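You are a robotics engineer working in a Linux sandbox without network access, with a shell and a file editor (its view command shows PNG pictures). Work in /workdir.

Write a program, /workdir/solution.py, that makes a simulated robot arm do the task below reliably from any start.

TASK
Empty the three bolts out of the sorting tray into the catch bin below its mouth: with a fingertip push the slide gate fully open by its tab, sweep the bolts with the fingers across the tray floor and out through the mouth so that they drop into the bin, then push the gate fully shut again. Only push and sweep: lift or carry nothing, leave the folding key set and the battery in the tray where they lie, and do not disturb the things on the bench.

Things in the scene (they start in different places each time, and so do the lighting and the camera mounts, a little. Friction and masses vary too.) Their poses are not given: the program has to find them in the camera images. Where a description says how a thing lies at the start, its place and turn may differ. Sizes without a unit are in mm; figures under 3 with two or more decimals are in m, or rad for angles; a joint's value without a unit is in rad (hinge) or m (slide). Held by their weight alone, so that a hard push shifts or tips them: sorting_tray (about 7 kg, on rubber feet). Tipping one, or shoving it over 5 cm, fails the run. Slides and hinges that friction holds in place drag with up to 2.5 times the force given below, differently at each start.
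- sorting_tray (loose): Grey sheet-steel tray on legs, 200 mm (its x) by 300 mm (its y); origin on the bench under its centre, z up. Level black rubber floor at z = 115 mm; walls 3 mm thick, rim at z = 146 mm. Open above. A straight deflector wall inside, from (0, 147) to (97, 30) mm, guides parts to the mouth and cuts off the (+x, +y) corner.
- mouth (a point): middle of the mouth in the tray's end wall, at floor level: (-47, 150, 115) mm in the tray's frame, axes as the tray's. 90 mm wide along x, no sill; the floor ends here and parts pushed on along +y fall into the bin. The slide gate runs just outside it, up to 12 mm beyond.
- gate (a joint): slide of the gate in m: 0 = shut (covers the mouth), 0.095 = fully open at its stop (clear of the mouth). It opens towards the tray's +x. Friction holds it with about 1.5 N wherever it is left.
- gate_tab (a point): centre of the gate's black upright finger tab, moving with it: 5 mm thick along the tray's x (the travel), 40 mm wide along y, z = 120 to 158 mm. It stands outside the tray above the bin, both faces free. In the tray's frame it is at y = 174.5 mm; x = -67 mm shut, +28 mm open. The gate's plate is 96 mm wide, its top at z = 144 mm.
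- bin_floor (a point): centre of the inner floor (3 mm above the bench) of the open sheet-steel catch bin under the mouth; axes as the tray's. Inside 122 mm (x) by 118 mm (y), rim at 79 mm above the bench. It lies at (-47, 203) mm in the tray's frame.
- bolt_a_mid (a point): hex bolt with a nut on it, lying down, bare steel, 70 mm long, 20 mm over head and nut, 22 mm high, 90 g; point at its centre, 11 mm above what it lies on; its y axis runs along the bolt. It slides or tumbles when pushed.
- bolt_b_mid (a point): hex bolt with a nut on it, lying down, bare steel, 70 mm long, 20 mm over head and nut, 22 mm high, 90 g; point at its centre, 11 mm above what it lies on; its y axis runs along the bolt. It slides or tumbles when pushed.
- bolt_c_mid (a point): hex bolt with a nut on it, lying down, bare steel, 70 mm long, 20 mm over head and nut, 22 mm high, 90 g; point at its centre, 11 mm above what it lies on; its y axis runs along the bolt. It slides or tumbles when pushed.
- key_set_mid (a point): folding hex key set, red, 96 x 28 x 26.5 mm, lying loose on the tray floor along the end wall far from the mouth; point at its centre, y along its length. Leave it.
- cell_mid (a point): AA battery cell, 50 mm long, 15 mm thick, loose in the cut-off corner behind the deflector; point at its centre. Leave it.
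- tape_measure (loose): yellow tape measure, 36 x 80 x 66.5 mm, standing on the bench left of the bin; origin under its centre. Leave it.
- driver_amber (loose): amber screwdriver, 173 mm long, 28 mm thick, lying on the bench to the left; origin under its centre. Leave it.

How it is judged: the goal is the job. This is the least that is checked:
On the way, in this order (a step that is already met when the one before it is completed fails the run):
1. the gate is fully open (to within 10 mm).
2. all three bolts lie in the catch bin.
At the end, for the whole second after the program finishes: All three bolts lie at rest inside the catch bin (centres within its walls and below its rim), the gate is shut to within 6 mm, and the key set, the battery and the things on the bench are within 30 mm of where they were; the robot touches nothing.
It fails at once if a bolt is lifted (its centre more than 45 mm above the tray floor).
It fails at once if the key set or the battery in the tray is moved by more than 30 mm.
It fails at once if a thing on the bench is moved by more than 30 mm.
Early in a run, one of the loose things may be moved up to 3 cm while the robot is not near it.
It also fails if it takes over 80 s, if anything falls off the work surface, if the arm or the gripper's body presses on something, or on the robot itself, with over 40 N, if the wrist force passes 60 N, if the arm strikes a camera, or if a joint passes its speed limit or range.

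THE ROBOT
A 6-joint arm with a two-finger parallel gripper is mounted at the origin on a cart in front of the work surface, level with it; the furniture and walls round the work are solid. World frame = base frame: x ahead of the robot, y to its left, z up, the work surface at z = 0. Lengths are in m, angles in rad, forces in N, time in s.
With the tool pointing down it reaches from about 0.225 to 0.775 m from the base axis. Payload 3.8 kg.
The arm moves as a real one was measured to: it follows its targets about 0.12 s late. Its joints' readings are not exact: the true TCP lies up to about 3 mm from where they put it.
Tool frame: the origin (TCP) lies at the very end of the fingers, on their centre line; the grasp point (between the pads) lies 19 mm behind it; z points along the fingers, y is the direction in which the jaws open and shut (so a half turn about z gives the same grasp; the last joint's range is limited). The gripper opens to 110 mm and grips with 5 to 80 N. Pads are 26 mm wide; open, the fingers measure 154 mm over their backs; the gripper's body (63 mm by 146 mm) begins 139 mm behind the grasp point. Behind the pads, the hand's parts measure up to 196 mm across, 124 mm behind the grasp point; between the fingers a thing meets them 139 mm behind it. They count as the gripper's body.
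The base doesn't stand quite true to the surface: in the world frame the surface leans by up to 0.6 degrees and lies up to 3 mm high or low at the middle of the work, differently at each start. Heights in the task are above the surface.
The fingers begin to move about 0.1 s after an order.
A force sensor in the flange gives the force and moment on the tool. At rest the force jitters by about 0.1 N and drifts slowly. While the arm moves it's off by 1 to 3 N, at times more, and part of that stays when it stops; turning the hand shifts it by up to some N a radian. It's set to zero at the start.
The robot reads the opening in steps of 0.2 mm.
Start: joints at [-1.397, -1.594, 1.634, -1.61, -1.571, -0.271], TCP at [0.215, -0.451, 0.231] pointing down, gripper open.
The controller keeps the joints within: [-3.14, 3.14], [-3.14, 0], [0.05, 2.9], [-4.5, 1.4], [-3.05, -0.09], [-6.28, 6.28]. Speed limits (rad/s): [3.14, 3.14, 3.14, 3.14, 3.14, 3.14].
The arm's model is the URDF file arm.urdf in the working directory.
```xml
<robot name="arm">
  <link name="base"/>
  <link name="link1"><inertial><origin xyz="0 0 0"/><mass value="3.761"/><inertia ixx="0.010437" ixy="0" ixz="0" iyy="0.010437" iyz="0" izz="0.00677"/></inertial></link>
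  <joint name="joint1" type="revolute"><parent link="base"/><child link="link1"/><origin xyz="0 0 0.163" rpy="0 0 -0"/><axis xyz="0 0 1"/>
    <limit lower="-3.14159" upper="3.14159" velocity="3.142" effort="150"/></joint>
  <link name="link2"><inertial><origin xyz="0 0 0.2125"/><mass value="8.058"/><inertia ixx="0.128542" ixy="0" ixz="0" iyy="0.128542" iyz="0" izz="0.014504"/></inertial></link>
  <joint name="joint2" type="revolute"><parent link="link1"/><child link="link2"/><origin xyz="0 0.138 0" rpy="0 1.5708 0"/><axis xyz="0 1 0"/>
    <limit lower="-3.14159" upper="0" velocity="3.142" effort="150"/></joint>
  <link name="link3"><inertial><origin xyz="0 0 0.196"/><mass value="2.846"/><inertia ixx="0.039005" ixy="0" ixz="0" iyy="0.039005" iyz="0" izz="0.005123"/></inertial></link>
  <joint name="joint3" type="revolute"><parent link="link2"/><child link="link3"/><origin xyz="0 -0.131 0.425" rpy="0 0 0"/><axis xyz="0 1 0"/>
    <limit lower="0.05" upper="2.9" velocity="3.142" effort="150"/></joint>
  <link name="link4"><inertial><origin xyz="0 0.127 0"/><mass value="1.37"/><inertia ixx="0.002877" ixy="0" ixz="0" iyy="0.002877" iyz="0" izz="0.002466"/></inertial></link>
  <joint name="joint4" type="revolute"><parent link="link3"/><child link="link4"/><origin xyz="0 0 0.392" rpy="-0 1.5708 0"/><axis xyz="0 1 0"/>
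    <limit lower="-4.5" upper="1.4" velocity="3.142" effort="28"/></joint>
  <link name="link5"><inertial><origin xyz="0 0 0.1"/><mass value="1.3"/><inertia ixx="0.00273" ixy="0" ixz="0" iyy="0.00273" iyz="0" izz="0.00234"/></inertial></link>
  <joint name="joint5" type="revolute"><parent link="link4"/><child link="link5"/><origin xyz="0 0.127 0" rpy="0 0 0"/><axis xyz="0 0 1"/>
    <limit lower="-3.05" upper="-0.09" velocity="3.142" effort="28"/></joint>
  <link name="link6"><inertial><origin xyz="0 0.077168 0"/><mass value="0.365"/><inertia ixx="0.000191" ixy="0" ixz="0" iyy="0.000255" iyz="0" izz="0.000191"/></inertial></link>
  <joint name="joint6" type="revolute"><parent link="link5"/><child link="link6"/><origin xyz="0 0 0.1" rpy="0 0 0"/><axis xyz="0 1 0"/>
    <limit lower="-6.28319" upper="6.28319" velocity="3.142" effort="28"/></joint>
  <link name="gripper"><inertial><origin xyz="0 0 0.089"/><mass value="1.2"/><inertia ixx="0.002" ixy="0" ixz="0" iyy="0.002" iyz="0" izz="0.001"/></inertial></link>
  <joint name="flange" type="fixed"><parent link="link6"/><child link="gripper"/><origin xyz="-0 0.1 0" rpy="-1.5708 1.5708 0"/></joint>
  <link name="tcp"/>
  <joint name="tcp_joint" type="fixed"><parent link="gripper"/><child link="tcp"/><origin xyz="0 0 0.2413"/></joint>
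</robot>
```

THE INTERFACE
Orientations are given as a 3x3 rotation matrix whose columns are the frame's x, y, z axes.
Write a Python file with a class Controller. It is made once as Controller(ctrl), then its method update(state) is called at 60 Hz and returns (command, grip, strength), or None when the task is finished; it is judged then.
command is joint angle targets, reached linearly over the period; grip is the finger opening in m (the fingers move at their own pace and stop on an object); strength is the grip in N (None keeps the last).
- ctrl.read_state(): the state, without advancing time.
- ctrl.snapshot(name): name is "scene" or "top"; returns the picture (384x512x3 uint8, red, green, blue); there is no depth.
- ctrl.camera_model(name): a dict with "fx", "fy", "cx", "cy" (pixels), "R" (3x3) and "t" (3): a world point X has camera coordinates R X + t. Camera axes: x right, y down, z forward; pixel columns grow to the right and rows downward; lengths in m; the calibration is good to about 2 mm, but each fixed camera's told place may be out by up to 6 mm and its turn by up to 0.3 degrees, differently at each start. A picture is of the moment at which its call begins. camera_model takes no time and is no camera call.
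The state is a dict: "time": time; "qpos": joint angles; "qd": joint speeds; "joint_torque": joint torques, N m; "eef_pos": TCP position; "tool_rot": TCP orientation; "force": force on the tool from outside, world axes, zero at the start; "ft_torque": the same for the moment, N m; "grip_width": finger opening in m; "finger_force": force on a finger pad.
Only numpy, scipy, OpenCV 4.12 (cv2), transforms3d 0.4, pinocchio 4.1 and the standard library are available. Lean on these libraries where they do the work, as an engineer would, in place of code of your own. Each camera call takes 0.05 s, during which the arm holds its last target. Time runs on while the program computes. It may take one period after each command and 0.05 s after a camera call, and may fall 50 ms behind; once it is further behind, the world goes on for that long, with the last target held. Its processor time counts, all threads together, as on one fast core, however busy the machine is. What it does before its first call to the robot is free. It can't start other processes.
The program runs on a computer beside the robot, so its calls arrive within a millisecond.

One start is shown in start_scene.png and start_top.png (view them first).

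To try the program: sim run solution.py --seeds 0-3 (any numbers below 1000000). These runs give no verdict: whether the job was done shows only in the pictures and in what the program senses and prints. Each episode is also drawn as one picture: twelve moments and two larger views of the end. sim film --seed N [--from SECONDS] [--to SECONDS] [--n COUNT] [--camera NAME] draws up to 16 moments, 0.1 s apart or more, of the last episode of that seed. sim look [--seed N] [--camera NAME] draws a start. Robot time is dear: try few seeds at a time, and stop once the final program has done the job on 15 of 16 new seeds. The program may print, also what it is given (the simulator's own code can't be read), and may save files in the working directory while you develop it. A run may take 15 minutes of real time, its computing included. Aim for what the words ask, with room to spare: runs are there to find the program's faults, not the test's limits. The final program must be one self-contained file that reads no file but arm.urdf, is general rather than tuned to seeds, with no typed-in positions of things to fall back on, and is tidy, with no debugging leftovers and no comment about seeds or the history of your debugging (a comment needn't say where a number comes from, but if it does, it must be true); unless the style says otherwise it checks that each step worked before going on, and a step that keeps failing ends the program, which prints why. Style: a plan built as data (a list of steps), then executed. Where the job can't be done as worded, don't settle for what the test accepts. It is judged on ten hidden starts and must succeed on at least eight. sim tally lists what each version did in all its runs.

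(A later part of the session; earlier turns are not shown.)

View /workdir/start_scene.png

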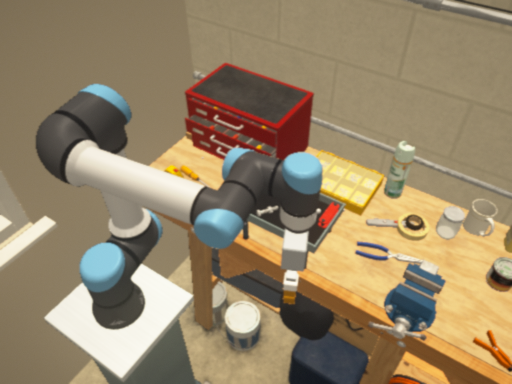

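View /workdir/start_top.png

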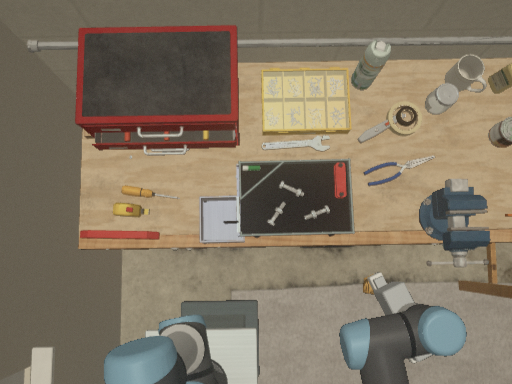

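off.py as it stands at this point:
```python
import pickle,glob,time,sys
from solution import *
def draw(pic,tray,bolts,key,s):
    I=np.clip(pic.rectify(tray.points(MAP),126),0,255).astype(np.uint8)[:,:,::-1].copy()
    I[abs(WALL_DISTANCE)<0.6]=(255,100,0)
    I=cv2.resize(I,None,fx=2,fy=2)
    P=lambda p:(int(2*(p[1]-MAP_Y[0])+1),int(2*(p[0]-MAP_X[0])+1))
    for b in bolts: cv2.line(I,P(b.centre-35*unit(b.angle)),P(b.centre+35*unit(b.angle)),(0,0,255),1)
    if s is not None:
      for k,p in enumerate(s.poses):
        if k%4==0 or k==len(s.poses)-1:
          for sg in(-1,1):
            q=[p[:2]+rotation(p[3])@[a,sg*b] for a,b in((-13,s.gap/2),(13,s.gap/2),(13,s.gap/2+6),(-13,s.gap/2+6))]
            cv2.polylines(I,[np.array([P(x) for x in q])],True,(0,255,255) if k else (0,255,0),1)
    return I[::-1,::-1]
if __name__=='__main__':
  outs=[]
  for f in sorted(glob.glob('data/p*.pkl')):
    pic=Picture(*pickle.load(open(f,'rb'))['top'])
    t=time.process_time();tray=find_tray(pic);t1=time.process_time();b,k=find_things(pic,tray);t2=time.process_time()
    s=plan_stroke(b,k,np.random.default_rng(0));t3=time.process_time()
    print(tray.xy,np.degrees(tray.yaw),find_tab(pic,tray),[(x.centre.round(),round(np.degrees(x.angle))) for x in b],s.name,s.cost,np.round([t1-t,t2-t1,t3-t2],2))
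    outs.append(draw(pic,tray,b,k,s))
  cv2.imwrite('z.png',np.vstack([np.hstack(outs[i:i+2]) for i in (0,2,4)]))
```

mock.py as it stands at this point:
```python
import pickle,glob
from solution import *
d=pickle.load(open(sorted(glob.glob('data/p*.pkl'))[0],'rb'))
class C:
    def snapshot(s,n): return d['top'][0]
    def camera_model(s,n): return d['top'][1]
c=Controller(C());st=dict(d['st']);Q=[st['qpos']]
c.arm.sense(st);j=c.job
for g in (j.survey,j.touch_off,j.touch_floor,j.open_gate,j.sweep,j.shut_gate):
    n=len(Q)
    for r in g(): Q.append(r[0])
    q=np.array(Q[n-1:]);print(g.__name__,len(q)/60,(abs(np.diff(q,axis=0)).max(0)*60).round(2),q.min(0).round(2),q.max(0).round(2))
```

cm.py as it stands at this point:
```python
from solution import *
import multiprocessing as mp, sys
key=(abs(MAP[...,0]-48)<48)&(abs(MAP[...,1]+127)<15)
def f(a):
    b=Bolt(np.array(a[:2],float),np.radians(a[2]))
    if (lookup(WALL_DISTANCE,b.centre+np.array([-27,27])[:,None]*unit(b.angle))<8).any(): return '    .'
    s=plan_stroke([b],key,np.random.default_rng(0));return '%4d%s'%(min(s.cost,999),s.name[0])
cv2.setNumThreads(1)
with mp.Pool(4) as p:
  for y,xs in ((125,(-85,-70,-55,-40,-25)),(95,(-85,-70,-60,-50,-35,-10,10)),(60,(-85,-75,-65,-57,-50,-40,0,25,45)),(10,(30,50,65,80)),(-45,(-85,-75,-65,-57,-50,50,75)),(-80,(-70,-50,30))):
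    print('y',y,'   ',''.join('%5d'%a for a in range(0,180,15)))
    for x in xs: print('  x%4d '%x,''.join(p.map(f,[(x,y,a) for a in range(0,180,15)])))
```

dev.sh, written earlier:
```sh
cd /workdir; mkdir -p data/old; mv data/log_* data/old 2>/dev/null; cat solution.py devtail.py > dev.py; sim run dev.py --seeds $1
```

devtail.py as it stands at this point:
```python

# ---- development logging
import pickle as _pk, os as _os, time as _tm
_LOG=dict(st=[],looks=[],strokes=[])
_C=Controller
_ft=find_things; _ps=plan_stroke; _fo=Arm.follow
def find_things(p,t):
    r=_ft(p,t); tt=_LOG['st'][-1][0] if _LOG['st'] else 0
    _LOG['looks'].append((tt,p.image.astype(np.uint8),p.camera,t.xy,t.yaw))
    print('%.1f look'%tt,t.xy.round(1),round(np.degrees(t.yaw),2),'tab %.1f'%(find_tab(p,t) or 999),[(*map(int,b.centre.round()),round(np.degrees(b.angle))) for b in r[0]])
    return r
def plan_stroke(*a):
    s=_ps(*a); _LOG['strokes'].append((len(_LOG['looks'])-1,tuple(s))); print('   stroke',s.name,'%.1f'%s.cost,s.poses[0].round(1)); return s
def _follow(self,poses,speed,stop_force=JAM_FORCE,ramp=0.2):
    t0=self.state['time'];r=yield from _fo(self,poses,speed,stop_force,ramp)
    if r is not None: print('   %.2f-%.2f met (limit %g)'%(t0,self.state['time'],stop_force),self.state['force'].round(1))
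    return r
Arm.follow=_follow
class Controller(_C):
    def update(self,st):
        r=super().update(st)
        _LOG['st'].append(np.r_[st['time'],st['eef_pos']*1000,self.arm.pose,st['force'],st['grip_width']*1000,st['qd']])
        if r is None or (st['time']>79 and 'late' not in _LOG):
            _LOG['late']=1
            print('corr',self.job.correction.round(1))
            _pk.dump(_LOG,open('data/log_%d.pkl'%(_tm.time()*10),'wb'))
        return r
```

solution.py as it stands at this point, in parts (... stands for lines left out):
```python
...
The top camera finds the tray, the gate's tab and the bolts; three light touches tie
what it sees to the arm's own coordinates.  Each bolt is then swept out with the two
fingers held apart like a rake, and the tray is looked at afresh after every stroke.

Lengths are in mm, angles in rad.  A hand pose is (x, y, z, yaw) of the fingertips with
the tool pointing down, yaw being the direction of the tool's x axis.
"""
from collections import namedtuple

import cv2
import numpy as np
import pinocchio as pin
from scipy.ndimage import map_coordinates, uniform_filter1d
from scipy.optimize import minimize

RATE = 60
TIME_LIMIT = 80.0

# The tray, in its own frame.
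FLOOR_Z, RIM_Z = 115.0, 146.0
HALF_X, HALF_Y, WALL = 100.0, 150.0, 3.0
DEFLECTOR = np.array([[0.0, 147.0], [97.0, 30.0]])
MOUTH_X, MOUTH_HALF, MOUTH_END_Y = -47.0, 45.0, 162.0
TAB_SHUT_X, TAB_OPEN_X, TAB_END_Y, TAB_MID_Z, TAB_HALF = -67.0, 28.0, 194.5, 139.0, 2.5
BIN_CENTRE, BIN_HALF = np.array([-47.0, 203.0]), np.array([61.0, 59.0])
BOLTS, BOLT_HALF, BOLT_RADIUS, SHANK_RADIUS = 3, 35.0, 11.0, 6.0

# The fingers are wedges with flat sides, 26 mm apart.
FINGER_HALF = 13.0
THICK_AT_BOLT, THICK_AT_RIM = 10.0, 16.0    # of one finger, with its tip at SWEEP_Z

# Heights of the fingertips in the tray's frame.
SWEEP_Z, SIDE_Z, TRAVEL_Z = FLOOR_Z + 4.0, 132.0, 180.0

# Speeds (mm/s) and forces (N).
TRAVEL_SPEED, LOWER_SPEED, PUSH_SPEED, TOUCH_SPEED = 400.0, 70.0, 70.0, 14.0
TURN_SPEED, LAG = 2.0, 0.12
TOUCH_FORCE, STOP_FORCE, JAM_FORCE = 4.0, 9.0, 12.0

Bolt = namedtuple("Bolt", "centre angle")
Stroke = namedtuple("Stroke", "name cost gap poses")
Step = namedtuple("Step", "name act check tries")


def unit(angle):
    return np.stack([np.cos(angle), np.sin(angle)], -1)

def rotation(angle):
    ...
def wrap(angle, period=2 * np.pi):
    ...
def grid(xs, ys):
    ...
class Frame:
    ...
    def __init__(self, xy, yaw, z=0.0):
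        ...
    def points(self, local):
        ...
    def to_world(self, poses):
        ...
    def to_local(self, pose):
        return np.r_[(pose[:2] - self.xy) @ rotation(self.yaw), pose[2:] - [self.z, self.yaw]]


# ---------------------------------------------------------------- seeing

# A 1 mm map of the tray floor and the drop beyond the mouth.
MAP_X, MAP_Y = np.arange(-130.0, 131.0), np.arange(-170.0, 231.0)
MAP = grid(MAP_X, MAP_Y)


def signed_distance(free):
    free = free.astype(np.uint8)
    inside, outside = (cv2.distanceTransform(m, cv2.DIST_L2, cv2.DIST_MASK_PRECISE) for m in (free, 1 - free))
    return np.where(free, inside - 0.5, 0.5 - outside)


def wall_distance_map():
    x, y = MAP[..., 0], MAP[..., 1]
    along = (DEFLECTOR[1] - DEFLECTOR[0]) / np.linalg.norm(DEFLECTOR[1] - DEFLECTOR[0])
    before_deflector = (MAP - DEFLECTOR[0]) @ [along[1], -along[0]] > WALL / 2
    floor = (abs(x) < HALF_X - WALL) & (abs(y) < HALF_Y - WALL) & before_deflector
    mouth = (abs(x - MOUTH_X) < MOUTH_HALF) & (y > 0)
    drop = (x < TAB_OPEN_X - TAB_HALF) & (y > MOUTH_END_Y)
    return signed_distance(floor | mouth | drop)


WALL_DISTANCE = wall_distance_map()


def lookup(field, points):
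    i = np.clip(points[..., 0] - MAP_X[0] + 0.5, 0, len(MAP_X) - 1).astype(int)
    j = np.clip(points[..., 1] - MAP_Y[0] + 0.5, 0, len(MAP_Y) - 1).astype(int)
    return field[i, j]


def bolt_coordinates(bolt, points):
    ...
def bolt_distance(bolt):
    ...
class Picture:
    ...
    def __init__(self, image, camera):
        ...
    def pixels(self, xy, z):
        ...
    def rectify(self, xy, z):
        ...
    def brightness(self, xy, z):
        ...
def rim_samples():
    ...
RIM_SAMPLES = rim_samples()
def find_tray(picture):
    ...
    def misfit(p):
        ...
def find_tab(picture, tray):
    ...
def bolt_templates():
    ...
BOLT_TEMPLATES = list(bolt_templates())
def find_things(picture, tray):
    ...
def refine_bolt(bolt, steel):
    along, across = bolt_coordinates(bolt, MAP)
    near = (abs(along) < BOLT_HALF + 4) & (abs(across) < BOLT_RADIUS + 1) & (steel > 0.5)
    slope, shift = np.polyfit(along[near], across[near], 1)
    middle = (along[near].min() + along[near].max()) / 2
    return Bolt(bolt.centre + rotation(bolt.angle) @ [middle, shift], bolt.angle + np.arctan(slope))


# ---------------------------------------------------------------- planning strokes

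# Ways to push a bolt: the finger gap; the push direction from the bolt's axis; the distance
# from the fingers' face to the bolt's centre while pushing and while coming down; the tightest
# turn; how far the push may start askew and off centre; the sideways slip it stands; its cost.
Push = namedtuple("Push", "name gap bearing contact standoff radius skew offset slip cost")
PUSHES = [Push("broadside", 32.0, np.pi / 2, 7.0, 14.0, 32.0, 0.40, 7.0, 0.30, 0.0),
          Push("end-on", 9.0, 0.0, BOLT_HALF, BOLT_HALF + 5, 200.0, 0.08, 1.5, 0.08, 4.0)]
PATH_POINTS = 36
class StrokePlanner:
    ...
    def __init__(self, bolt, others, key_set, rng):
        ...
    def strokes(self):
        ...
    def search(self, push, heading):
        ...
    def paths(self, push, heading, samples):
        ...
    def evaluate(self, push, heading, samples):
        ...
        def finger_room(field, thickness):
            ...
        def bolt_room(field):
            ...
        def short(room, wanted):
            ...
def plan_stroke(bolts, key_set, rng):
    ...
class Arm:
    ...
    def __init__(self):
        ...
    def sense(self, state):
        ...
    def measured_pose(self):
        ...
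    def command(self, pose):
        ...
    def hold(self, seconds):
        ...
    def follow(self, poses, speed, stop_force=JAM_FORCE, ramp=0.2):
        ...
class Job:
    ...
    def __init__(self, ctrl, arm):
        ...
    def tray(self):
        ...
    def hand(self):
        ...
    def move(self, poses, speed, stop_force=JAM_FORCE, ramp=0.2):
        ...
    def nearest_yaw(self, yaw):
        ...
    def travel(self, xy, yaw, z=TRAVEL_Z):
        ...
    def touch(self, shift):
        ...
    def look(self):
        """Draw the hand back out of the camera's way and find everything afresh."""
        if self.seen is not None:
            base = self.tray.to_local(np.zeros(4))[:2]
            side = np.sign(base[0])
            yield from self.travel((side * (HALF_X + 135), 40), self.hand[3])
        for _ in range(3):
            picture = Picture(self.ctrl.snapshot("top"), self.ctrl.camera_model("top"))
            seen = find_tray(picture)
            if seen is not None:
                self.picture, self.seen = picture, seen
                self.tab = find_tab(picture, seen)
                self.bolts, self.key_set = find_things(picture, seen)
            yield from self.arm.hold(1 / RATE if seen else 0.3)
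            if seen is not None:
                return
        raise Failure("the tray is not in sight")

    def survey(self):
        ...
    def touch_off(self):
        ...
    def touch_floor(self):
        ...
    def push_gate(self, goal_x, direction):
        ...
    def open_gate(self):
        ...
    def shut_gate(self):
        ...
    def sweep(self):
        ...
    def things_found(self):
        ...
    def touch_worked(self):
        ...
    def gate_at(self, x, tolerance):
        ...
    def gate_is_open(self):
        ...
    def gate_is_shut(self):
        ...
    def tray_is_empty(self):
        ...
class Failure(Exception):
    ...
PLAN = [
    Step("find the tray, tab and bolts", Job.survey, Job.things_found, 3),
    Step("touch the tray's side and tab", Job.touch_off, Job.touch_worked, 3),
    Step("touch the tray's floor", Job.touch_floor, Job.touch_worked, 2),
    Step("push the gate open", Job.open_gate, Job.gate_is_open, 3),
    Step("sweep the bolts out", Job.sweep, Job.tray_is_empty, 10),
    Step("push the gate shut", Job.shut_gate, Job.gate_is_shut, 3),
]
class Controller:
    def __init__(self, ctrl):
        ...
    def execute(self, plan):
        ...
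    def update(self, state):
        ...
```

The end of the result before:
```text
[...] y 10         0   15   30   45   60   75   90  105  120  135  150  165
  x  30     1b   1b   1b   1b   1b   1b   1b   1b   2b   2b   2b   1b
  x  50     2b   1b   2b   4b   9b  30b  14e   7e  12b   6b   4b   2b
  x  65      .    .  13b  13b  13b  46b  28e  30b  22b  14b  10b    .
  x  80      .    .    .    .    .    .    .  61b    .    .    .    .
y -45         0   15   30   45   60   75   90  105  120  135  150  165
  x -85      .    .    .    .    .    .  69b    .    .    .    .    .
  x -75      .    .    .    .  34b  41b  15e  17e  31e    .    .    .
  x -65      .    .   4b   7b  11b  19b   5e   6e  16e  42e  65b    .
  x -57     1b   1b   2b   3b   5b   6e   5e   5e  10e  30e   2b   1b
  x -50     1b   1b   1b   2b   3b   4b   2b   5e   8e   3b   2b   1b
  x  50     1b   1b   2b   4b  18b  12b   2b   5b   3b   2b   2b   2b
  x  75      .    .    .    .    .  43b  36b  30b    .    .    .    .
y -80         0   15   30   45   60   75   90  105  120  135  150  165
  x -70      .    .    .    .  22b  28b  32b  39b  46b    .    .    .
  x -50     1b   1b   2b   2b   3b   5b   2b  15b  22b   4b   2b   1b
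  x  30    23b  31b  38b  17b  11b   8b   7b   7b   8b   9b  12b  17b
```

```bash
cd /workdir; cp solution.py v1.py; python - <<'E'
s=open('solution.py').read()
head=s[:s.index("# ---------------------------------------------------------------- planning strokes")]
def rep(a,b):
    global head
    assert a in head,a
    head=head.replace(a,b)
a=head.index("# The fingers are wedges");b=head.index("Bolt = namedtuple")
head=head[:a]+'''# The fingers are wedges with flat sides; thicknesses are of one finger with its tip at SWEEP_Z.
FINGER_HALF = 13.0
THICK_AT_AXIS, THICK_AT_BOLT, THICK_AT_RIM = 6.0, 10.0, 16.0

# Heights of the fingertips in the tray's frame.
SWEEP_Z, SIDE_Z, OVER_RIM_Z, OVER_TAB_Z, TRAVEL_Z = FLOOR_Z + 4.0, 132.0, 152.0, 166.0, 180.0

# Speeds (mm/s), the hand's rate of turn (rad/s) and the arm's lag (s).
TRAVEL_SPEED, RISE_SPEED, LOWER_SPEED = 400.0, 200.0, 50.0
PUSH_SPEED, CAREFUL_SPEED, TOUCH_SPEED = 70.0, 40.0, 14.0
TURN_SPEED, LAG = 2.0, 0.12

# Changes of force (N) that end a move, and how far a turn of the hand may shift the sensor (N/rad).
TOUCH_FORCE, STOP_FORCE, JAM_FORCE, FORCE_PER_TURN = 4.0, 9.0, 12.0, 10.0

'''+head[b:]
rep('"name cost gap poses")','"name cost gap poses speeds")')
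rep("BIN_CENTRE, BIN_HALF = np.array([-47.0, 203.0]), np.array([61.0, 59.0])","BIN_CENTRE, BIN_HALF = np.array([-47.0, 203.0]), np.array([61.0, 59.0])")
a=head.index("def wall_distance_map");b=head.index("def lookup")
head=head[:a]+'''def tray_maps():
    """Where a bolt may go, and where the tray, its cut-off corner and the open gate bar a finger."""
    x, y = MAP[..., 0], MAP[..., 1]
    along = (DEFLECTOR[1] - DEFLECTOR[0]) / np.linalg.norm(DEFLECTOR[1] - DEFLECTOR[0])
    before_deflector = (MAP - DEFLECTOR[0]) @ [along[1], -along[0]] > WALL / 2
    floor = (abs(x) < HALF_X - WALL) & (abs(y) < HALF_Y - WALL) & before_deflector
    mouth = (abs(x - MOUTH_X) < MOUTH_HALF) & (y > 0)
    drop = (x < TAB_OPEN_X - TAB_HALF) & (y > MOUTH_END_Y)
    way = floor | mouth | drop
    return way, ~way & (abs(x) <= HALF_X) & (y >= -HALF_Y)


WAY, SOLID = tray_maps()
WALL_DISTANCE = signed_distance(WAY)


'''+head[b:]
rep("np.arange(-130.0, 131.0), np.arange(-170.0, 231.0)","np.arange(-120.0, 121.0), np.arange(-170.0, 201.0)")
rep("< 0.45:","< 0.3:")
rep('''    middle = (along[near].min() + along[near].max()) / 2
''','''    ends = np.array([along[near].min(), along[near].max()])
    middle = ends.mean()
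    overhanging = bolt.centre[1] + ends * np.sin(bolt.angle) > HALF_Y - 6
    if overhanging.sum() == 1:      # only the end that lies over the floor is seen truly
        middle = ends[0] + BOLT_HALF if overhanging[1] else ends[1] - BOLT_HALF
''')
head+='''def changed_bin_area(before, after, tray):
    """How many square mm of the bin's floor look different between two pictures."""
    low, high = BIN_CENTRE - BIN_HALF, BIN_CENTRE + BIN_HALF
    floor = tray.points(grid(np.arange(low[0], high[0]), np.arange(HALF_Y, high[1])))
    change = cv2.GaussianBlur(after.rectify(floor, BOLT_RADIUS) - before.rectify(floor, BOLT_RADIUS), (0, 0), 1.5)
    return int((np.linalg.norm(change - np.median(change, (0, 1)), axis=2) > 15).sum())


# ---------------------------------------------------------------- planning strokes

# Ways to rake a bolt out: the finger gap; the push direction from the bolt's axis; the distance
# from the fingers to the bolt's centre while pushing and while coming down; the tightest turn;
# how far the push may start askew and off centre; the sideways slip it stands; its base cost.
Rake = namedtuple("Rake", "name gap bearing contact standoff radius skew offset slip cost")
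RAKES = [Rake("broadside", 32.0, np.pi / 2, 7.0, 14.0, 32.0, 0.40, 7.0, 0.30, 0.0),
         Rake("narrow broadside", 20.0, np.pi / 2, 7.0, 14.0, 45.0, 0.40, 4.0, 0.25, 2.0),
         Rake("end-on", 9.0, 0.0, BOLT_HALF, BOLT_HALF + 5, 200.0, 0.08, 1.5, 0.08, 4.0)]

# A nudge is made with the fingers shut, or so wide that the trailing one stays outside the tray.
NUDGE_GAPS, NUDGE_COST, OPEN_ROOM = (0.0, 70.0), 12.0, 60.0


def short(room, wanted):
    return np.clip(wanted - room, 0, None)


def finger_room(field, xy, yaws, gap, thickness, sides=(-1, 1)):
    """The least value of a distance map round the outline of the fingers."""
    forward, left = unit(yaws), unit(yaws + np.pi / 2)
    return np.min([lookup(field, xy + a * forward + side * b * left) for side in sides
                   for a in (-FINGER_HALF, 0, FINGER_HALF) for b in (gap / 2, gap / 2 + thickness)], 0)


def hand_poses(xy, yaws):
    return np.concatenate([xy, np.stack([np.full_like(yaws, SWEEP_Z), yaws], -1)], -1)


class StrokePlanner:
    """Searches fingertip paths that rake one bolt out through the mouth, or nudge it into the open."""

    def __init__(self, bolt, others, key_set, rng):
        self.bolt, self.rng = bolt, rng
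        to_keys = signed_distance(~key_set) - 3
        self.walls = np.minimum(WALL_DISTANCE, to_keys)
        self.solids = np.minimum(signed_distance(~SOLID), to_keys)
        self.itself = bolt_distance(bolt)
        self.others = np.min([np.full(SOLID.shape, 100.0)] + [bolt_distance(other) for other in others], 0)

    def search(self, evaluate, size, population):
        """Cross-entropy search over parameters in [-1, 1]; the least cost and its hand poses."""
        samples = self.rng.uniform(-1, 1, (3 * population, size))
        for _ in range(5):
            costs, poses = evaluate(samples)
            order = np.argsort(costs)[:16]
            elite = samples[order]
            fresh = self.rng.normal(elite.mean(0), 1.2 * elite.std(0) + 0.02, (population, size))
            samples = np.clip(np.vstack([elite, fresh]), -1, 1)
        return costs[order[0]], poses[order[0]]

    def rake_strokes(self, rake):
        for side in (0, np.pi):
            heading = self.bolt.angle + rake.bearing + side
            cost, poses = self.search(partial(self.rate_rakes, rake, heading), 7, 100)
            speeds = np.where(poses[1:, 1] > HALF_Y - 60, CAREFUL_SPEED, PUSH_SPEED)
            yield Stroke(rake.name, cost, rake.gap, poses, speeds)

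    def nudge_strokes(self):
        for gap in NUDGE_GAPS:
            for quarter in np.arange(4) * np.pi / 2:
                cost, poses = self.search(partial(self.rate_nudges, gap, quarter), 4, 100)
                yield Stroke("nudge", cost, gap, poses, CAREFUL_SPEED)

    def bolt_paths(self, rake, heading, samples):
        """Bezier paths for the bolt, and the fingers' headings, which follow them at a bounded rate."""
        skew, offset, lead, reach, tail, exit_turn, exit_x = samples.T
        start_heading = heading + rake.skew * skew
        start = self.bolt.centre + (rake.offset * offset)[:, None] * unit(start_heading + np.pi / 2)
        end = np.stack([MOUTH_X + 25 * exit_x, np.full_like(exit_x, HALF_Y + 2)], -1)
        span = np.linalg.norm(end - start, axis=1)[:, None] + 2
        way_in, way_out = unit(start_heading + 2 * rake.slip * lead), unit(np.pi / 2 + 0.7 * exit_turn)
        knots = np.stack([start, start + span * (0.45 + 0.4 * reach[:, None]) * way_in,
                          end - span * (0.5 + 0.4 * tail[:, None]) * way_out, end], 1)
        t = np.linspace(0, 1, 30)[:, None]
        path = np.hstack([(1 - t) ** 3, 3 * t * (1 - t) ** 2, 3 * t ** 2 * (1 - t), t ** 3]) @ knots
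        path = np.concatenate([path, end[:, None] + way_out[:, None] * [[6], [12], [18]]], 1)
        steps = np.diff(path, axis=1)
        lengths, courses = np.linalg.norm(steps, axis=2) + 1e-9, np.arctan2(steps[..., 1], steps[..., 0])
        headings = [start_heading]
        for length, course in zip(lengths.T, courses.T):
            limit = length / rake.radius
            headings.append(headings[-1] + np.clip(wrap(course - headings[-1]), -limit, limit))
        headings = np.stack(headings, 1)
        return path, headings, lengths, wrap(courses - headings[:, 1:])

    def rate_rakes(self, rake, heading, samples):
        path, headings, lengths, slips = self.bolt_paths(rake, heading, samples)
        skew, offset = samples[:, 0], samples[:, 1]
        ahead = unit(headings)
        hand = path - (rake.contact + FINGER_HALF) * ahead
        run_in = rake.standoff - rake.contact + (rake.gap / 2 + THICK_AT_BOLT) * abs(np.sin(rake.skew * skew))
        hand = np.concatenate([hand[:, :1] - run_in[:, None, None] * ahead[:, :1], hand], 1)
        yaws = np.concatenate([headings[:, :1], headings], 1)
        axis = unit(headings - rake.bearing)
        body = np.array([path + along * axis for along in (-28, -10, 10, 28)])

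        fingers_to_walls = finger_room(self.walls, hand, yaws, rake.gap, THICK_AT_RIM).min(1)
        fingers_to_others = finger_room(self.others, hand, yaws, rake.gap, THICK_AT_BOLT)
        bolt_to_walls = lookup(self.walls, body[:, :, 4:]).min((0, 2)) - 9
        bolt_to_others = lookup(self.others, body).min((0, 2)) - 9
        turn_rates = np.diff(headings, axis=1) / lengths * rake.radius
        costs = (rake.cost + lengths.sum(1) / 150 + skew ** 2 + offset ** 2
                 + (turn_rates ** 2 * lengths).sum(1) / 60
                 + 1.5 * (abs(slips).max(1) / rake.slip) ** 2 + 2 * wrap(headings[:, -1] - np.pi / 2) ** 2
                 + 0.3 * short(fingers_to_walls, 6) + 100 * short(fingers_to_walls, 2)
                 + 0.3 * short(fingers_to_others[:, 0], 5) + 100 * short(fingers_to_others[:, 0], 1)
                 + 0.3 * short(fingers_to_others.min(1), 3) + 0.3 * short(bolt_to_others, 4)
                 + 0.05 * short(bolt_to_walls, 8) ** 2)
        return costs, hand_poses(hand, yaws)

    def rate_nudges(self, gap, quarter, samples):
        """Straight pushes with the back of one finger, rated by the room that the bolt gains."""
        turn, offset, behind, length = samples.T
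        headings = quarter + turn * np.pi / 4
        ahead, length = unit(headings), 32 + 18 * length
        start = (self.bolt.centre + 14 * offset[:, None] * unit(headings + np.pi / 2)
                 - (gap / 2 + 32 + 24 * behind)[:, None] * ahead)
        goal = self.bolt.centre + length[:, None] * ahead
        finish = start + (length + 32 + 24 * behind - THICK_AT_AXIS - BOLT_RADIUS)[:, None] * ahead
        hand = np.linspace(start, finish, 12, axis=1)
        yaws = np.repeat(headings[:, None] - np.pi / 2, 12, 1)
        body = goal + np.array([-28, 0, 28])[:, None, None] * unit(self.bolt.angle)

        room = np.minimum(np.minimum(self.walls, self.others + 20), OPEN_ROOM)
        fingers_to_solids = finger_room(self.solids, hand, yaws, gap, THICK_AT_RIM).min(1)
        fingers_to_others = finger_room(self.others, hand, yaws, gap, THICK_AT_BOLT)
        landing = finger_room(self.itself, start, yaws[:, 0], gap, THICK_AT_AXIS)
        costs = (NUDGE_COST - 0.2 * (lookup(room, goal) - lookup(room, self.bolt.centre)) + offset ** 2
                 + 0.3 * short(fingers_to_solids, 4) + 100 * short(fingers_to_solids, 2)
                 + 0.3 * short(landing, 3) + 100 * short(fingers_to_others[:, 0], 1)
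                 + 0.3 * short(fingers_to_others.min(1), 3)
                 + 0.3 * short(lookup(self.walls, body).min(0), 14))
        return costs, hand_poses(hand, yaws)


def plan_stroke(bolts, key_set, rng):
    """The cheapest stroke; a kind of stroke is not searched if one cheaper than its base cost is known."""
    planners = [StrokePlanner(bolt, [b for b in bolts if b is not bolt], key_set, rng) for bolt in bolts]
    strokes = []
    for rake in RAKES:
        if all(stroke.cost > rake.cost for stroke in strokes):
            strokes += [stroke for planner in planners for stroke in planner.rake_strokes(rake)]
    if all(stroke.cost > NUDGE_COST / 3 for stroke in strokes):
        strokes += [stroke for planner in planners for stroke in planner.nudge_strokes()]
    return min(strokes, key=lambda stroke: stroke.cost)


# ---------------------------------------------------------------- moving

class Arm:
    """Cartesian moves as generators that yield one command a period."""

    def __init__(self):
        self.model = pin.buildModelFromUrdf("arm.urdf")
        self.data, self.tcp = self.model.createData(), self.model.getFrameId("tcp")
        self.state = self.joints = self.pose = self.gap = None

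    def sense(self, state):
        self.state = state
        if self.joints is None:
            self.joints, self.gap = np.array(state["qpos"]), 1000 * state["grip_width"]
            self.pose = np.r_[1000 * state["eef_pos"], np.arctan2(state["tool_rot"][1, 0], state["tool_rot"][0, 0])]

    def command(self, pose):
        c, s = unit(pose[3])
        goal = pin.SE3(np.array([[c, s, 0], [s, -c, 0], [0, 0, -1.0]]), pose[:3] / 1000)
        for _ in range(2):
            jacobian = pin.computeFrameJacobian(self.model, self.data, self.joints, self.tcp)
            pin.framesForwardKinematics(self.model, self.data, self.joints)
            error = pin.log6(self.data.oMf[self.tcp].actInv(goal)).vector
            self.joints = self.joints + np.linalg.solve(jacobian, error)
        self.pose = np.array(pose)
        return self.joints, self.gap / 1000, None

    def hold(self, seconds):
        for _ in range(round(seconds * RATE)):
            yield self.command(self.pose)

    def follow(self, poses, speed, stop_force=np.inf, ramp=0.1):
        """Run through the poses, at one speed or one per leg, rounding the corners over `ramp` seconds.

        If the force changes by stop_force, the arm backs off and returns the pose at which it did.
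        """
        poses = np.vstack([self.pose, poses])
        legs = np.diff(poses, axis=0)
        durations = np.hypot(np.linalg.norm(legs[:, :3], axis=1) / speed, legs[:, 3] / TURN_SPEED)
        times = np.r_[0, np.cumsum(durations + 1e-6)]
        ticks = np.arange(-ramp / 2, times[-1] + ramp / 2 + LAG, 1 / RATE)
        track = np.stack([np.interp(ticks, times, column) for column in poses.T], 1)
        track = uniform_filter1d(track, 2 * round(ramp * RATE / 2) + 1, axis=0, mode="nearest")
        forces = [np.array(self.state["force"])]
        for i, pose in enumerate(track):
            yield self.command(pose)
            forces.append(np.array(self.state["force"]))
            earlier = max(0, i - RATE // 3)
            if any(np.linalg.norm(forces[-1] - forces[k]) > stop_force + FORCE_PER_TURN * abs(pose[3] - track[k, 3])
                   for k in (0, earlier)):
                met = np.r_[1000 * self.state["eef_pos"], pose[3]]
                back = np.r_[track[earlier, :3] - pose[:3], 0]
                yield self.command(met)
                yield from self.follow([met + 5 * back / (np.linalg.norm(back) + 1e-9)], PUSH_SPEED)
                return met
        return None


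class Failure(Exception):
    pass


class Job:
    """The actions and checks of the plan; poses are in the tray's frame."""

    def __init__(self, ctrl, arm):
        self.ctrl, self.arm = ctrl, arm
        self.rng = np.random.default_rng(0)
        self.picture = self.seen = self.tab = self.key_set = self.trouble = None
        self.bolts, self.landed = [], 0
        self.correction = np.zeros(3)       # the arm's coordinates minus the camera's

    @property
    def tray(self):
        return Frame(self.seen.xy + self.correction[:2], self.seen.yaw, self.correction[2])

    @property
    def hand(self):
        return self.tray.to_local(self.arm.pose)

    def move(self, poses, speed, stop_force=np.inf, ramp=0.1):
        met = yield from self.arm.follow(self.tray.to_world(poses), speed, stop_force, ramp)
        return None if met is None else self.tray.to_local(met)

    def nearest_yaw(self, yaw):
        """The yaw, give or take half turns, that is closest to the hand's without winding up the wrist."""
        present = np.clip(self.hand[3], 0, np.pi)
        return present + wrap(yaw - present, np.pi)

    def travel(self, xy, yaw, z=TRAVEL_Z):
        """Rise, cross over the tray and come down to a height z that is known to be clear."""
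        x, y, _, present = self.hand
        poses = [[x, y, TRAVEL_Z, present], [*xy, TRAVEL_Z, yaw], [*xy, z, yaw]]
        yield from self.move(poses, np.array([RISE_SPEED, TRAVEL_SPEED, RISE_SPEED]), ramp=0.25)

    def enter(self, xy, yaw, z, clear_z):
        """Travel to clear_z and feel the way down to z; whether nothing was in the way."""
        yield from self.travel(xy, yaw, clear_z)
        met = yield from self.move([[*xy, z, yaw]], LOWER_SPEED, STOP_FORCE)
        return met is None

    def touch(self, start, yaw, clear_z, shift):
        """Creep from `start` by `shift` until something is met; the pose at contact, or None."""
        if not (yield from self.enter(start[:2], self.nearest_yaw(yaw), start[2], clear_z)):
            return None
        yield from self.arm.hold(0.15)
        return (yield from self.move([self.hand + [*shift, 0]], TOUCH_SPEED, TOUCH_FORCE))

    def withdraw(self):
        """Draw the hand back towards the base, out of the camera's way."""
        base_side = np.sign(self.tray.to_local(np.zeros(4))[0])
        yield from self.travel((base_side * (HALF_X + 135), 40), self.hand[3])

    def photograph(self):
        for _ in range(4):
            picture = Picture(self.ctrl.snapshot("top"), self.ctrl.camera_model("top"))
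            seen = find_tray(picture)
            if seen is not None:
                self.picture, self.seen = picture, seen
                self.tab = find_tab(picture, seen)
                self.bolts, self.key_set = find_things(picture, seen)
                return
            yield from self.arm.hold(0.3)
        raise Failure("the tray is not in sight")

    def look(self):
        yield from self.withdraw()
        yield from self.photograph()

    # Actions.

    def survey(self):
        """Look from the start, and again from beside the tray."""
        self.arm.gap = 0.0
        yield from self.photograph()
        yield from self.look()

    def touch_off(self):
        """Touch the side wall and the end of the tab to learn the camera's error in x and y."""
        before, margin, at_tab = self.seen, 18, None
        wall_x, tab_y = -HALF_X - FINGER_HALF, TAB_END_Y + FINGER_HALF
        at_wall = yield from self.touch((wall_x - margin, 100, SIDE_Z), 0, OVER_TAB_Z, (2 * margin, 0, 0))
        if at_wall is not None:
            self.correction[:2] += rotation(before.yaw) @ [at_wall[0] - wall_x, 0]
            at_tab = yield from self.touch((self.tab, tab_y + margin, SIDE_Z), np.pi / 2, OVER_TAB_Z,
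                                           (0, -2 * margin, 0))
        if at_tab is not None:
            self.correction[:2] += rotation(before.yaw) @ [0, at_tab[1] - tab_y]
        yield from self.look()
        self.trouble = None
        if at_tab is None:
            self.trouble = "the fingers did not meet the tray where it was seen"
        elif np.linalg.norm(self.seen.points(BIN_CENTRE) - before.points(BIN_CENTRE)) > 2:
            self.trouble = "the tray moved meanwhile"
        if self.trouble:
            self.correction[:2] = 0

    def touch_floor(self):
        """Touch a clear spot of the floor near the bolts' way out to learn its height."""
        room = np.min([WALL_DISTANCE, signed_distance(~self.key_set), *map(bolt_distance, self.bolts)], 0)
        merit = np.minimum(room, 26) - 0.02 * np.linalg.norm(MAP - [MOUTH_X, 50], axis=-1)
        merit[MAP[..., 1] > HALF_Y - 26] = -np.inf
        spot = MAP[np.unravel_index(merit.argmax(), merit.shape)]
        met = yield from self.touch((*spot, FLOOR_Z + 12), 0, OVER_RIM_Z, (0, 0, -24))
        if met is None:
            self.trouble = "the fingers did not meet the floor where it should be"
            yield from self.look()
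        else:
            self.trouble = None
            self.correction[2] += met[2] - FLOOR_Z

    def push_gate(self, goal_x, direction):
        """Push the tab with the side of the shut fingers until the gate meets its stop."""
        self.arm.gap = 0.0
        y, yaw, behind = TAB_END_Y - 14, self.nearest_yaw(0), direction * (TAB_HALF + FINGER_HALF)
        if (yield from self.enter((self.tab - behind - 8 * direction, y), yaw, SIDE_Z, OVER_TAB_Z)):
            poses = [[goal_x - behind + direction * past, y, SIDE_Z, yaw] for past in (-7, 4)]
            if (yield from self.move(poses, np.array([PUSH_SPEED, TOUCH_SPEED]), STOP_FORCE, 0.2)) is None:
                yield from self.move([self.hand - [5 * direction, 0, 0, 0]], PUSH_SPEED)
        yield from self.look()

    def open_gate(self):
        yield from self.push_gate(TAB_OPEN_X, 1)

    def shut_gate(self):
        yield from self.push_gate(TAB_SHUT_X, -1)

    def sweep(self):
        """Make one stroke, and count the bolts that left the tray if the bin shows something new."""
        before, count = self.picture, len(self.bolts)
        stroke = plan_stroke(self.bolts, self.key_set, self.rng)
        poses = stroke.poses + [0, 0, 0, self.nearest_yaw(stroke.poses[0, 3]) - stroke.poses[0, 3]]
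        self.arm.gap = stroke.gap
        if (yield from self.enter(poses[0, :2], poses[0, 3], SWEEP_Z, OVER_RIM_Z)):
            yield from self.move(poses[1:], stroke.speeds, JAM_FORCE, 0.2)
        yield from self.look()
        if changed_bin_area(before, self.picture, self.seen) > 100:
            self.landed += max(0, count - len(self.bolts))

    def rest(self):
        yield from self.arm.hold(0.2)

    # Checks: each returns what is wrong, or None.

    def things_found(self):
        return None if len(self.bolts) == BOLTS else f"{len(self.bolts)} bolts are in sight"

    def touch_worked(self):
        return self.trouble

    def gate_at(self, x):
        return None if abs(self.tab - x) < 3 else f"the gate is {abs(self.tab - x):.0f} mm from its stop"

    def gate_is_open(self):
        return self.gate_at(TAB_OPEN_X)

    def gate_is_shut(self):
        return self.gate_at(TAB_SHUT_X)

    def tray_is_empty(self):
        return f"the tray still holds {len(self.bolts)} of the bolts" if self.bolts else None

    def bolts_landed(self):
        return None if self.landed >= BOLTS else f"only {self.landed} of them were seen to reach the bin"


PLAN = [
    Step("find the tray, the tab and the bolts", Job.survey, Job.things_found, 3),
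    Step("touch the tray's side and the tab", Job.touch_off, Job.touch_worked, 3),
    Step("touch the tray's floor", Job.touch_floor, Job.touch_worked, 2),
    Step("push the gate open", Job.open_gate, Job.gate_is_open, 3),
    Step("sweep the bolts out", Job.sweep, Job.tray_is_empty, 10),
    Step("push the gate shut", Job.shut_gate, Job.gate_is_shut, 3),
    Step("account for the bolts", Job.rest, Job.bolts_landed, 1),
]


class Controller:
    def __init__(self, ctrl):
        cv2.setNumThreads(1)
        self.arm = Arm()
        self.job = Job(ctrl, self.arm)
        self.commands = self.execute(PLAN)

    def execute(self, plan):
        for step in plan:
            try:
                yield from self.attempt(step)
            except Failure as failure:
                print(f"Stopped: could not {step.name}: {failure}.")
                return
        print("Done: the bolts are in the bin and the gate is shut.")

    def attempt(self, step):
        for _ in range(step.tries):
            yield from step.act(self.job)
            problem = step.check(self.job)
            if problem is None:
                return
            if self.arm.state["time"] > LAST_RETRY_TIME:
                raise Failure(f"{problem}, and there is no time for another try")
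        raise Failure(f"{problem} (tries: {step.tries})")

    def update(self, state):
        self.arm.sense(state)
        return next(self.commands, None)
'''
rep("from collections import namedtuple\n","from collections import namedtuple\nfrom functools import partial\n")
rep("TIME_LIMIT = 80.0","LAST_RETRY_TIME = 73.0")
rep('''            if seen is not None:
                self.picture, self.seen = picture, seen
                self.tab = find_tab(picture, seen)
''','''            tab = None if seen is None else find_tab(picture, seen)
            if tab is not None:
                self.picture, self.seen, self.tab = picture, seen, tab
''')
rep('"the tray is not in sight"','"the tray and its tab are not in sight"')
rep(", sides=(-1, 1)):","):");rep("for side in sides","for side in (-1, 1)")
open('solution.py','w').write(head)
d=open('devtail.py').read().replace("stop_force=JAM_FORCE,ramp=0.2","stop_force=np.inf,ramp=0.1")
d=d.replace("Arm.follow=_follow","""Arm.follow=_follow
_cb=changed_bin_area
def changed_bin_area(*a):
    r=_cb(*a);print('   bin change',r);return r""").replace("s.poses[0].round(1)","s.gap,s.poses[0].round(1),s.poses[-1].round(1)")
open('devtail.py','w').write(d)
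E
sed -i "s/s.name\[0\]/'N' if s.name=='nudge' else s.name[0]/" cm.py; python off.py; python mock.py; OMP_NUM_THREADS=1 python cm.py
```

```text
[ 513.61857211 -330.40945703] -5.779136463215394 -65.03261865190339 [(array([-31.,  44.]), 88), (array([34., 16.]), 33), (array([-40., -35.]), 27)] broadside 3.1185077631615052 [0.13 0.33 1.23]
[ 495.54052976 -341.24186541] 1.6671027424359994 -58.58043229151006 [(array([40., -3.]), 39), (array([-47.,  63.]), 8), (array([-54., -46.]), 2)] broadside 0.7693609189431324 [0.12 0.31 0.68]
[ 504.52089181 -258.0063817 ] 6.142294910650247 -59.23974715677948 [(array([35., -5.]), 46), (array([-44., -52.]), 92), (array([-48.,  56.]), 8)] broadside 0.8167448788666541 [0.13 0.29 0.64]
[ 519.32816539 -289.91390879] -4.689841736604811 -58.5369607807316 [(array([30., 13.]), 86), (array([-42.,  57.]), 73), (array([-38., -40.]), 145)] broadside 2.2622533779583662 [0.13 0.28 1.01]
[ 498.98180046 -322.46827287] -4.893367640321776 -54.9327296037591 [(array([42.,  6.]), 24), (array([-44.,  67.]), 158), (array([-42., -47.]), 7)] broadside 0.9211920316589205 [0.1  0.29 0.58]
[ 519.85195639 -310.73489493] -2.3545458216396318 -59.93312143939368 [(array([-42.,  70.]), 149), (array([-51., -49.]), 141), (array([25., 23.]), 118)] broadside 1.1224157191414919 [0.11 0.28 0.65]
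survey 1.15 [0.66 0.63 0.57 0.46 0.   0.66] [-1.4  -1.86  1.63 -1.74 -1.57 -0.27] [-1.11 -1.59  1.99 -1.61 -1.57  0.02]
touch_off 5.933333333333334 [0.95 0.66 0.55 0.45 0.   1.25] [-1.11 -1.86  1.83 -1.87 -1.57 -1.  ] [-0.76 -1.6   1.99 -1.69 -1.57  0.02]
touch_floor 4.966666666666667 [0.77 0.84 0.78 0.52 0.   0.77] [-1.11 -1.86  1.72 -1.94 -1.57 -1.  ] [-0.8  -1.47  1.99 -1.69 -1.57 -0.7 ]
open_gate 5.966666666666667 [1.05 0.7  0.73 0.43 0.   1.05] [-1.11 -1.86  1.63 -1.87 -1.57 -1.  ] [-0.51 -1.39  1.99 -1.69 -1.57 -0.41]
sweep 6.716666666666667 [1.   0.86 0.93 0.52 0.   1.43] [-1.11 -1.86  1.55 -1.9  -1.57 -1.  ] [-0.61 -1.33  1.99 -1.69 -1.57  1.14]
shut_gate 5.0 [1.03 0.59 0.53 0.44 0.   2.22] [-1.11 -1.86  1.75 -1.87 -1.57  0.62] [-0.56 -1.53  1.99 -1.69 -1.57  2.69]
y 125         0   15   30   45   60   75   90  105  120  135  150  165
  x -85      .    .    .    .    .    .    .    .    .    .    .    .
  x -70      .    .    .    .   6N   7N   4e   6e   8N    .    .    .
  x -55     0b   1b   2b   3b   5b   4e   4e   4e   5e   5n   1b   1b
  x -40     0b   0b   0b   0b   1b   4b   4e   4e   4e   3b   1b   1b
  x -25     4b    .    .    .   3b   5e   4e   4e   5e   5e   6N   6N
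y 95         0   15   30   45   60   75   90  105  120  135  150  165
  x -85      .    .    .    .    .    .   6N    .    .    .    .    .
  x -70      .    .    .    .   5N   5N   4e   5N   6N    .    .    .
  x -60     1b   2b   2b   3b   6b   6e   4e   4e   7N   7N   2b   1b
  x -50     0b   0b   1b   1b   2b   4e   4e   4e   5e   3b   1b   0b
  x -35     0b   0b   0b   0b   1b   1b   3b   4e   4b   2b   1b   1b
  x -10     2b   1b   1b   1b   1b   3b   7e   5e   5e   5e   6b   3b
  x  10      .    .    .    .    .    .    .   8N   7e   9N   8N    .
y 60         0   15   30   45   60   75   90  105  120  135  150  165
  x -85      .    .    .    .    .    .   6N    .    .    .    .    .
  x -75      .    .    .    .   5N   5N   5N   5N   5N    .    .    .
  x -65      .    .   6b   6N   6N   6N   4e   6e   6N   6N   6n    .
  x -57     0b   1b   1b   2b   4b   5e   4e   5e   7N   7N   2b   1b
  x -50     0b   0b   1b   1b   2b   4b   4b   4e   6e   3b   1b   0b
  x -40     0b   0b   0b   1b   1b   2b   3b   3b   2b   1b   1b   0b
  x   0     1b   1b   1b   1b   1b   1b   2b   2b   2b   3b   2b   1b
  x  25     4b   2b    .    .   2b   6n   7N   7N   5e   5e   8N   6b
  x  45      .    .    .    .    .    .    .    .  10N  10N  10N    .
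y 10         0   15   30   45   60   75   90  105  120  135  150  165
  x  30     1b   1b   1b   1b   1b   1b   1b   1b   2b   2b   2b   1b
  x  50     2b   1b   2b   4b   7b   6n   6n   7e   9N   6b   3b   2b
  x  65      .    .   7N   6N   6N   6N   6N   6N   6N   6N   6N    .
  x  80      .    .    .    .    .    .    .   5N    .    .    .    .
y -45         0   15   30   45   60   75   90  105  120  135  150  165
  x -85      .    .    .    .    .    .   6N    .    .    .    .    .
  x -75      .    .    .    .   5N   5N   5N   5N   5N    .    .    .
  x -65      .    .   4b   6N   6N   6N   5e   6N   6N   6N   6n    .
  x -57     1b   1b   2b   3b   5b   6e   5e   6e   7N   7N   2b   2b
  x -50     1b   1b   1b   2b   3b   5b   2b   5e   8e   4b   2b   1b
  x  50     1b   1b   2b   4b   9N   6n   2b   4b   3b   2b   2b   2b
  x  75      .    .    .    .    .   5N   5N   5N    .    .    .    .
y -80         0   15   30   45   60   75   90  105  120  135  150  165
  x -70      .    .    .    .   7N   7N   6N   6N   5N    .    .    .
  x -50     1b   1b   2b   2b   3b   5b   2b   9N   9N   4b   2b   1b
  x  30     9N   9N   7N   6N   6N   6n   6n   6n   7n   8n   8N   9N
```

```bash
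cd /workdir; bash dev.sh 2-5
```

```text
seed 2: ran (77.72 s, 6.13 s of it while the program computed)
  peaks (forces smoothed over 0.04 s; joint_speed as a share of its limit): {'wrist_N': 16.58, 'joint_speed': 0.69}
  printed:
    0.0 look [ 519.3 -289.9] -4.69 tab -58.5 [(30, 13, 86), (-42, 57, 73), (-38, -40, 145)]
    1.4 look [ 519.3 -289.9] -4.71 tab -58.6 [(30, 13, 86), (-42, 56, 73), (-38, -40, 145)]
       3.64-5.21 met (limit 4) [-0.3  1.6 -0.1]
       7.83-9.74 met (limit 4) [-0.2 -1.  -0.1]
    11.0 look [ 519.3 -289.9] -4.69 tab -58.5 [(30, 13, 86), (-42, 57, 73), (-38, -40, 145)]
       13.47-14.93 met (limit 4) [-4.1 -0.2  0.1]
       16.99-19.38 met (limit 9) [-3.6 -0.  -0.5]
    20.7 look [ 519.3 -290. ] -4.72 tab 28.6 [(30, 13, 86), (-42, 57, 73), (-38, -40, 145)]
       stroke broadside 2.3 32.0 [-12.3  38.7 119.    2.6] [-47.3 150.  119.    1.6]
    27.4 look [ 519.3 -290.1] -4.72 tab 28.6 [(30, 13, 86), (-38, -40, 145), (-78, 149, 89)]
       bin change 706
       stroke nudge 5.4 70.0 [-128.   225.4  119.     3.9] [-69.6 159.2 119.    3.9]
       30.84-32.42 met (limit 12) [-2.5 -1.2  0. ]
    33.6 look [ 519.3 -290.1] -4.7 tab 28.7 [(30, 13, 86), (-38, -40, 145), (-77, 151, 75)]
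       bin change 763
       stroke nudge 5.1 70.0 [-128.4  226.3  119.     3.9] [-69.7 159.4 119.    3.9]
       36.18-37.80 met (limit 12) [-2.1 -1.   0.4]
    39.0 look [ 519.3 -290.1] -4.7 tab 28.7 [(30, 13, 86), (-38, -40, 145), (-76, 151, 75)]
       bin change 255
       stroke nudge 5.2 0.0 [-104.4  199.9  119.     3.8] [-46.7 132.1 119.    3.8]
       41.61-43.23 met (limit 12) [-2.5 -1.  -0.1]
    44.4 look [ 519.3 -290.1] -4.71 tab 28.6 [(30, 13, 86), (-38, -40, 145), (-72, 150, 71)]
       bin change 225
       stroke nudge 5.5 70.0 [-120.9  226.9  119.     3.8] [-66.7 156.3 119.    3.8]
       47.13-48.67 met (limit 12) [-3.  -0.9 -0.4]
    49.9 look [ 519.3 -290.1] -4.69 tab 28.7 [(30, 13, 86), (-38, -40, 145), (-75, 152, 73)]
       bin change 226
       stroke nudge 5.3 0.0 [-102.1  201.6  119.     3.8] [-46.9 132.1 119.    3.8]
       52.39-54.02 met (limit 12) [-2.6 -0.9  0.1]
    55.2 look [ 519.3 -290.1] -4.69 tab 28.7 [(30, 13, 86), (-38, -40, 145), (-75, 151, 72)]
       bin change 181
       stroke nudge 5.2 70.0 [-124.2  227.4  119.     3.8] [-67.9 158.7 119.    3.8]
       57.83-59.45 met (limit 12) [-2.3 -1.  -0. ]
    60.6 look [ 519.3 -290. ] -4.71 tab 28.7 [(30, 13, 86), (-38, -40, 145), (-70, 150, 69)]
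       bin change 127
       stroke nudge 5.6 70.0 [-112.6  221.   119.     3.7] [-66.9 154.7 119.    3.7]
       63.20-64.53 met (limit 12) [-2.5 -1.3  0.1]
    65.7 look [ 519.3 -290.1] -4.71 tab 28.7 [(30, 13, 86), (-38, -40, 145), (-72, 151, 72)]
       bin change 401
       stroke nudge 5.5 0.0 [-99.  200.6 119.    3.8] [-47.3 128.1 119.    3.8]
       68.26-69.86 met (limit 12) [-3.  -0.6 -0.4]
    71.0 look [ 519.3 -290.1] -4.71 tab 28.7 [(30, 13, 86), (-38, -40, 145), (-69, 149, 68)]
       bin change 264
       stroke nudge 5.7 70.0 [-114.3  223.   119.     3.8] [-65.9 153.8 119.    3.8]
       73.64-75.06 met (limit 12) [-2.6 -1.2 -0.2]
    76.3 look [ 519.3 -290.1] -4.71 tab 28.6 [(30, 13, 86), (-38, -40, 145), (-68, 150, 70)]
       bin change 138
    Stopped: could not sweep the bolts out: the tray still holds 3 of the bolts, and there is no time for another try.
    corr [-3.4 -1.4 -1.3]
seed 3: ran (50.0 s, 0.77 s of it while the program computed)
  peaks (forces smoothed over 0.04 s; joint_speed as a share of its limit): {'wrist_N': 11.4, 'joint_speed': 0.7}
  printed:
    0.0 look [ 495.5 -341.2] 1.67 tab -58.6 [(40, -3, 39), (-47, 63, 8), (-54, -46, 2)]
    1.2 look [ 495.5 -341.2] 1.66 tab -58.6 [(40, -3, 39), (-47, 62, 8), (-54, -46, 2)]
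       3.48-5.41 met (limit 4) [-1.9  0.2 -0.4]
       8.03-9.49 met (limit 4) [ 0.2 -0.8 -0.3]
    10.7 look [ 495.5 -341.3] 1.64 tab -58.7 [(40, -3, 39), (-47, 63, 9), (-54, -46, 2)]
       13.17-14.78 met (limit 4) [-2.1 -0.  -0.4]
       16.85-19.23 met (limit 9) [-2.3 -0.1 -0.4]
    20.5 look [ 495.5 -341.3] 1.66 tab 28.4 [(40, -3, 39), (-47, 63, 8), (-54, -46, 2)]
       stroke broadside 0.8 32.0 [-43.4  34.9 119.    1.7] [-47.1 150.  119.    1.5]
    26.9 look [ 495.5 -341.2] 1.66 tab 28.4 [(40, -3, 39), (-54, -46, 2)]
       bin change 1201
       stroke broadside 1.5 32.0 [ 56.7 -27.2 119.    2.2] [-47.4 150.  119.    1.5]
    34.6 look [ 495.5 -341.2] 1.67 tab 28.5 [(-54, -46, 2)]
       bin change 2583
       stroke broadside 1.6 32.0 [-52.6 -73.1 119.    1.6] [-46.5 150.  119.    1.6]
    42.2 look [ 495.5 -341.2] 1.66 tab 28.4 []
       bin change 3594
       44.78-47.25 met (limit 9) [-0.4 -3.   0.1]
    48.4 look [ 495.5 -341.2] 1.65 tab -66.5 []
    Done: the bolts are in the bin and the gate is shut.
    corr [ 1.7  4.6 -3.6]
seed 4: ran (51.28 s, 0.71 s of it while the program computed)
  peaks (forces smoothed over 0.04 s; joint_speed as a share of its limit): {'wrist_N': 12.36, 'joint_speed': 0.69}
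  printed:
    0.0 look [ 499.  -322.5] -4.89 tab -54.9 [(42, 6, 24), (-44, 67, 158), (-42, -47, 7)]
    1.2 look [ 499.  -322.5] -4.89 tab -54.9 [(42, 6, 24), (-44, 67, 158), (-42, -47, 7)]
       3.52-5.81 met (limit 4) [ 4.1 -1.6  0.1]
       8.43-10.47 met (limit 4) [-0.9  2.2  0.1]
    11.7 look [ 499.  -322.5] -4.9 tab -55.0 [(42, 6, 24), (-44, 67, 158), (-42, -47, 7)]
       14.16-15.26 met (limit 4) [ 4.3 -2.   0.2]
       17.31-19.66 met (limit 9) [ 3.6 -1.5  0.2]
    21.0 look [ 499.  -322.5] -4.89 tab 28.3 [(42, 6, 24), (-44, 67, 158), (-42, -47, 7)]
       stroke broadside 0.9 32.0 [-52.8  38.1 119.    7.6] [-47.2 150.  119.    7.8]
    27.3 look [ 499.  -322.5] -4.91 tab 28.2 [(42, 6, 24), (-42, -47, 7)]
       bin change 1082
       stroke broadside 1.5 32.0 [-40.9 -76.  119.    1.6] [-47.1 150.  119.    1.6]
    36.1 look [ 499.  -322.5] -4.91 tab 28.2 [(42, 6, 24)]
       bin change 1436
       stroke broadside 1.6 32.0 [ 51.5 -19.7 119.    2. ] [-46.1 150.  119.    1.6]
    43.5 look [ 499.  -322.5] -4.89 tab 28.3 []
       bin change 1988
       46.06-48.52 met (limit 9) [ 4.7 -2.  -0.2]
    49.7 look [ 498.9 -322.5] -4.9 tab -66.1 []
    Done: the bolts are in the bin and the gate is shut.
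    corr [ 6.4 -4.2  3.7]
seed 5: ran (70.23 s, 1.86 s of it while the program computed)
  peaks (forces smoothed over 0.04 s; joint_speed as a share of its limit): {'wrist_N': 12.23, 'joint_speed': 0.69}
  printed:
    0.0 look [ 519.9 -310.7] -2.35 tab -59.9 [(-42, 70, 149), (-51, -49, 141), (25, 23, 118)]
    1.3 look [ 519.9 -310.7] -2.36 tab -59.9 [(-42, 70, 149), (-51, -49, 141), (25, 23, 118)]
       3.58-5.59 met (limit 4) [-1.7 -2.9 -0.3]
       8.21-10.06 met (limit 4) [ 2.1 -0.3 -0.1]
    11.3 look [ 519.9 -310.8] -2.36 tab -59.9 [(-42, 70, 149), (-51, -49, 141), (25, 23, 117)]
       13.74-15.24 met (limit 4) [-2.7 -2.7  0.4]
       17.27-19.68 met (limit 9) [-1.9 -2.3 -0. ]
    21.0 look [ 519.9 -310.8] -2.37 tab 28.2 [(-42, 70, 149), (25, 23, 118), (-51, -49, 141)]
       stroke broadside 1.1 32.0 [-54.6  41.9 119.    7.5] [-47.2 150.  119.    7.8]
    27.3 look [ 519.9 -310.8] -2.41 tab 28.1 [(25, 23, 118), (-51, -49, 141)]
       bin change 1019
       stroke broadside 2.0 32.0 [ 49.6  35.4 119.    3.6] [-47.  150.  119.    1.6]
    35.5 look [ 519.9 -310.8] -2.36 tab 28.3 [(-44, -1, 134), (-51, -49, 141)]
       bin change 0
       stroke nudge 10.1 70.0 [-121.4   -1.1  119.    -1.6] [-73.9  -1.2 119.   -1.6]
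    40.3 look [ 519.9 -310.8] -2.37 tab 28.2 [(-19, 6, 120), (-51, -49, 141)]
       bin change 0
       stroke broadside 2.1 32.0 [-44.5  -7.  119.    6.9] [-46.5 150.  119.    7.8]
    47.9 look [ 519.9 -310.8] -2.38 tab 28.2 [(-51, -49, 141), (31, 40, 115)]
       bin change 0
       stroke broadside 3.4 32.0 [-56.6 -85.3 119.    7.5] [-47.1 150.  119.    7.8]
    55.8 look [ 519.9 -310.8] -2.41 tab 28.1 [(31, 40, 116)]
       bin change 1077
       stroke end-on 5.9 9.0 [ 54.2  -7.5 119.    2. ] [-22.3 126.  119.    2.1]
    62.6 look [ 519.9 -310.8] -2.41 tab 28.1 []
       bin change 2443
       64.99-67.47 met (limit 9) [-2.1 -2.9  0. ]
    68.7 look [ 519.9 -310.7] -2.36 tab -65.8 []
    Done: the bolts are in the bin and the gate is shut.
    corr [ 2.9 -0.8 -1.9]
seed 2 drawn, picture: /workdir/pics/film_13_2.png
seed 3 drawn, picture: /workdir/pics/film_13_3.png
seed 4 drawn, picture: /workdir/pics/film_13_4.png
seed 5 drawn, picture: /workdir/pics/film_13_5.png
4 run
```

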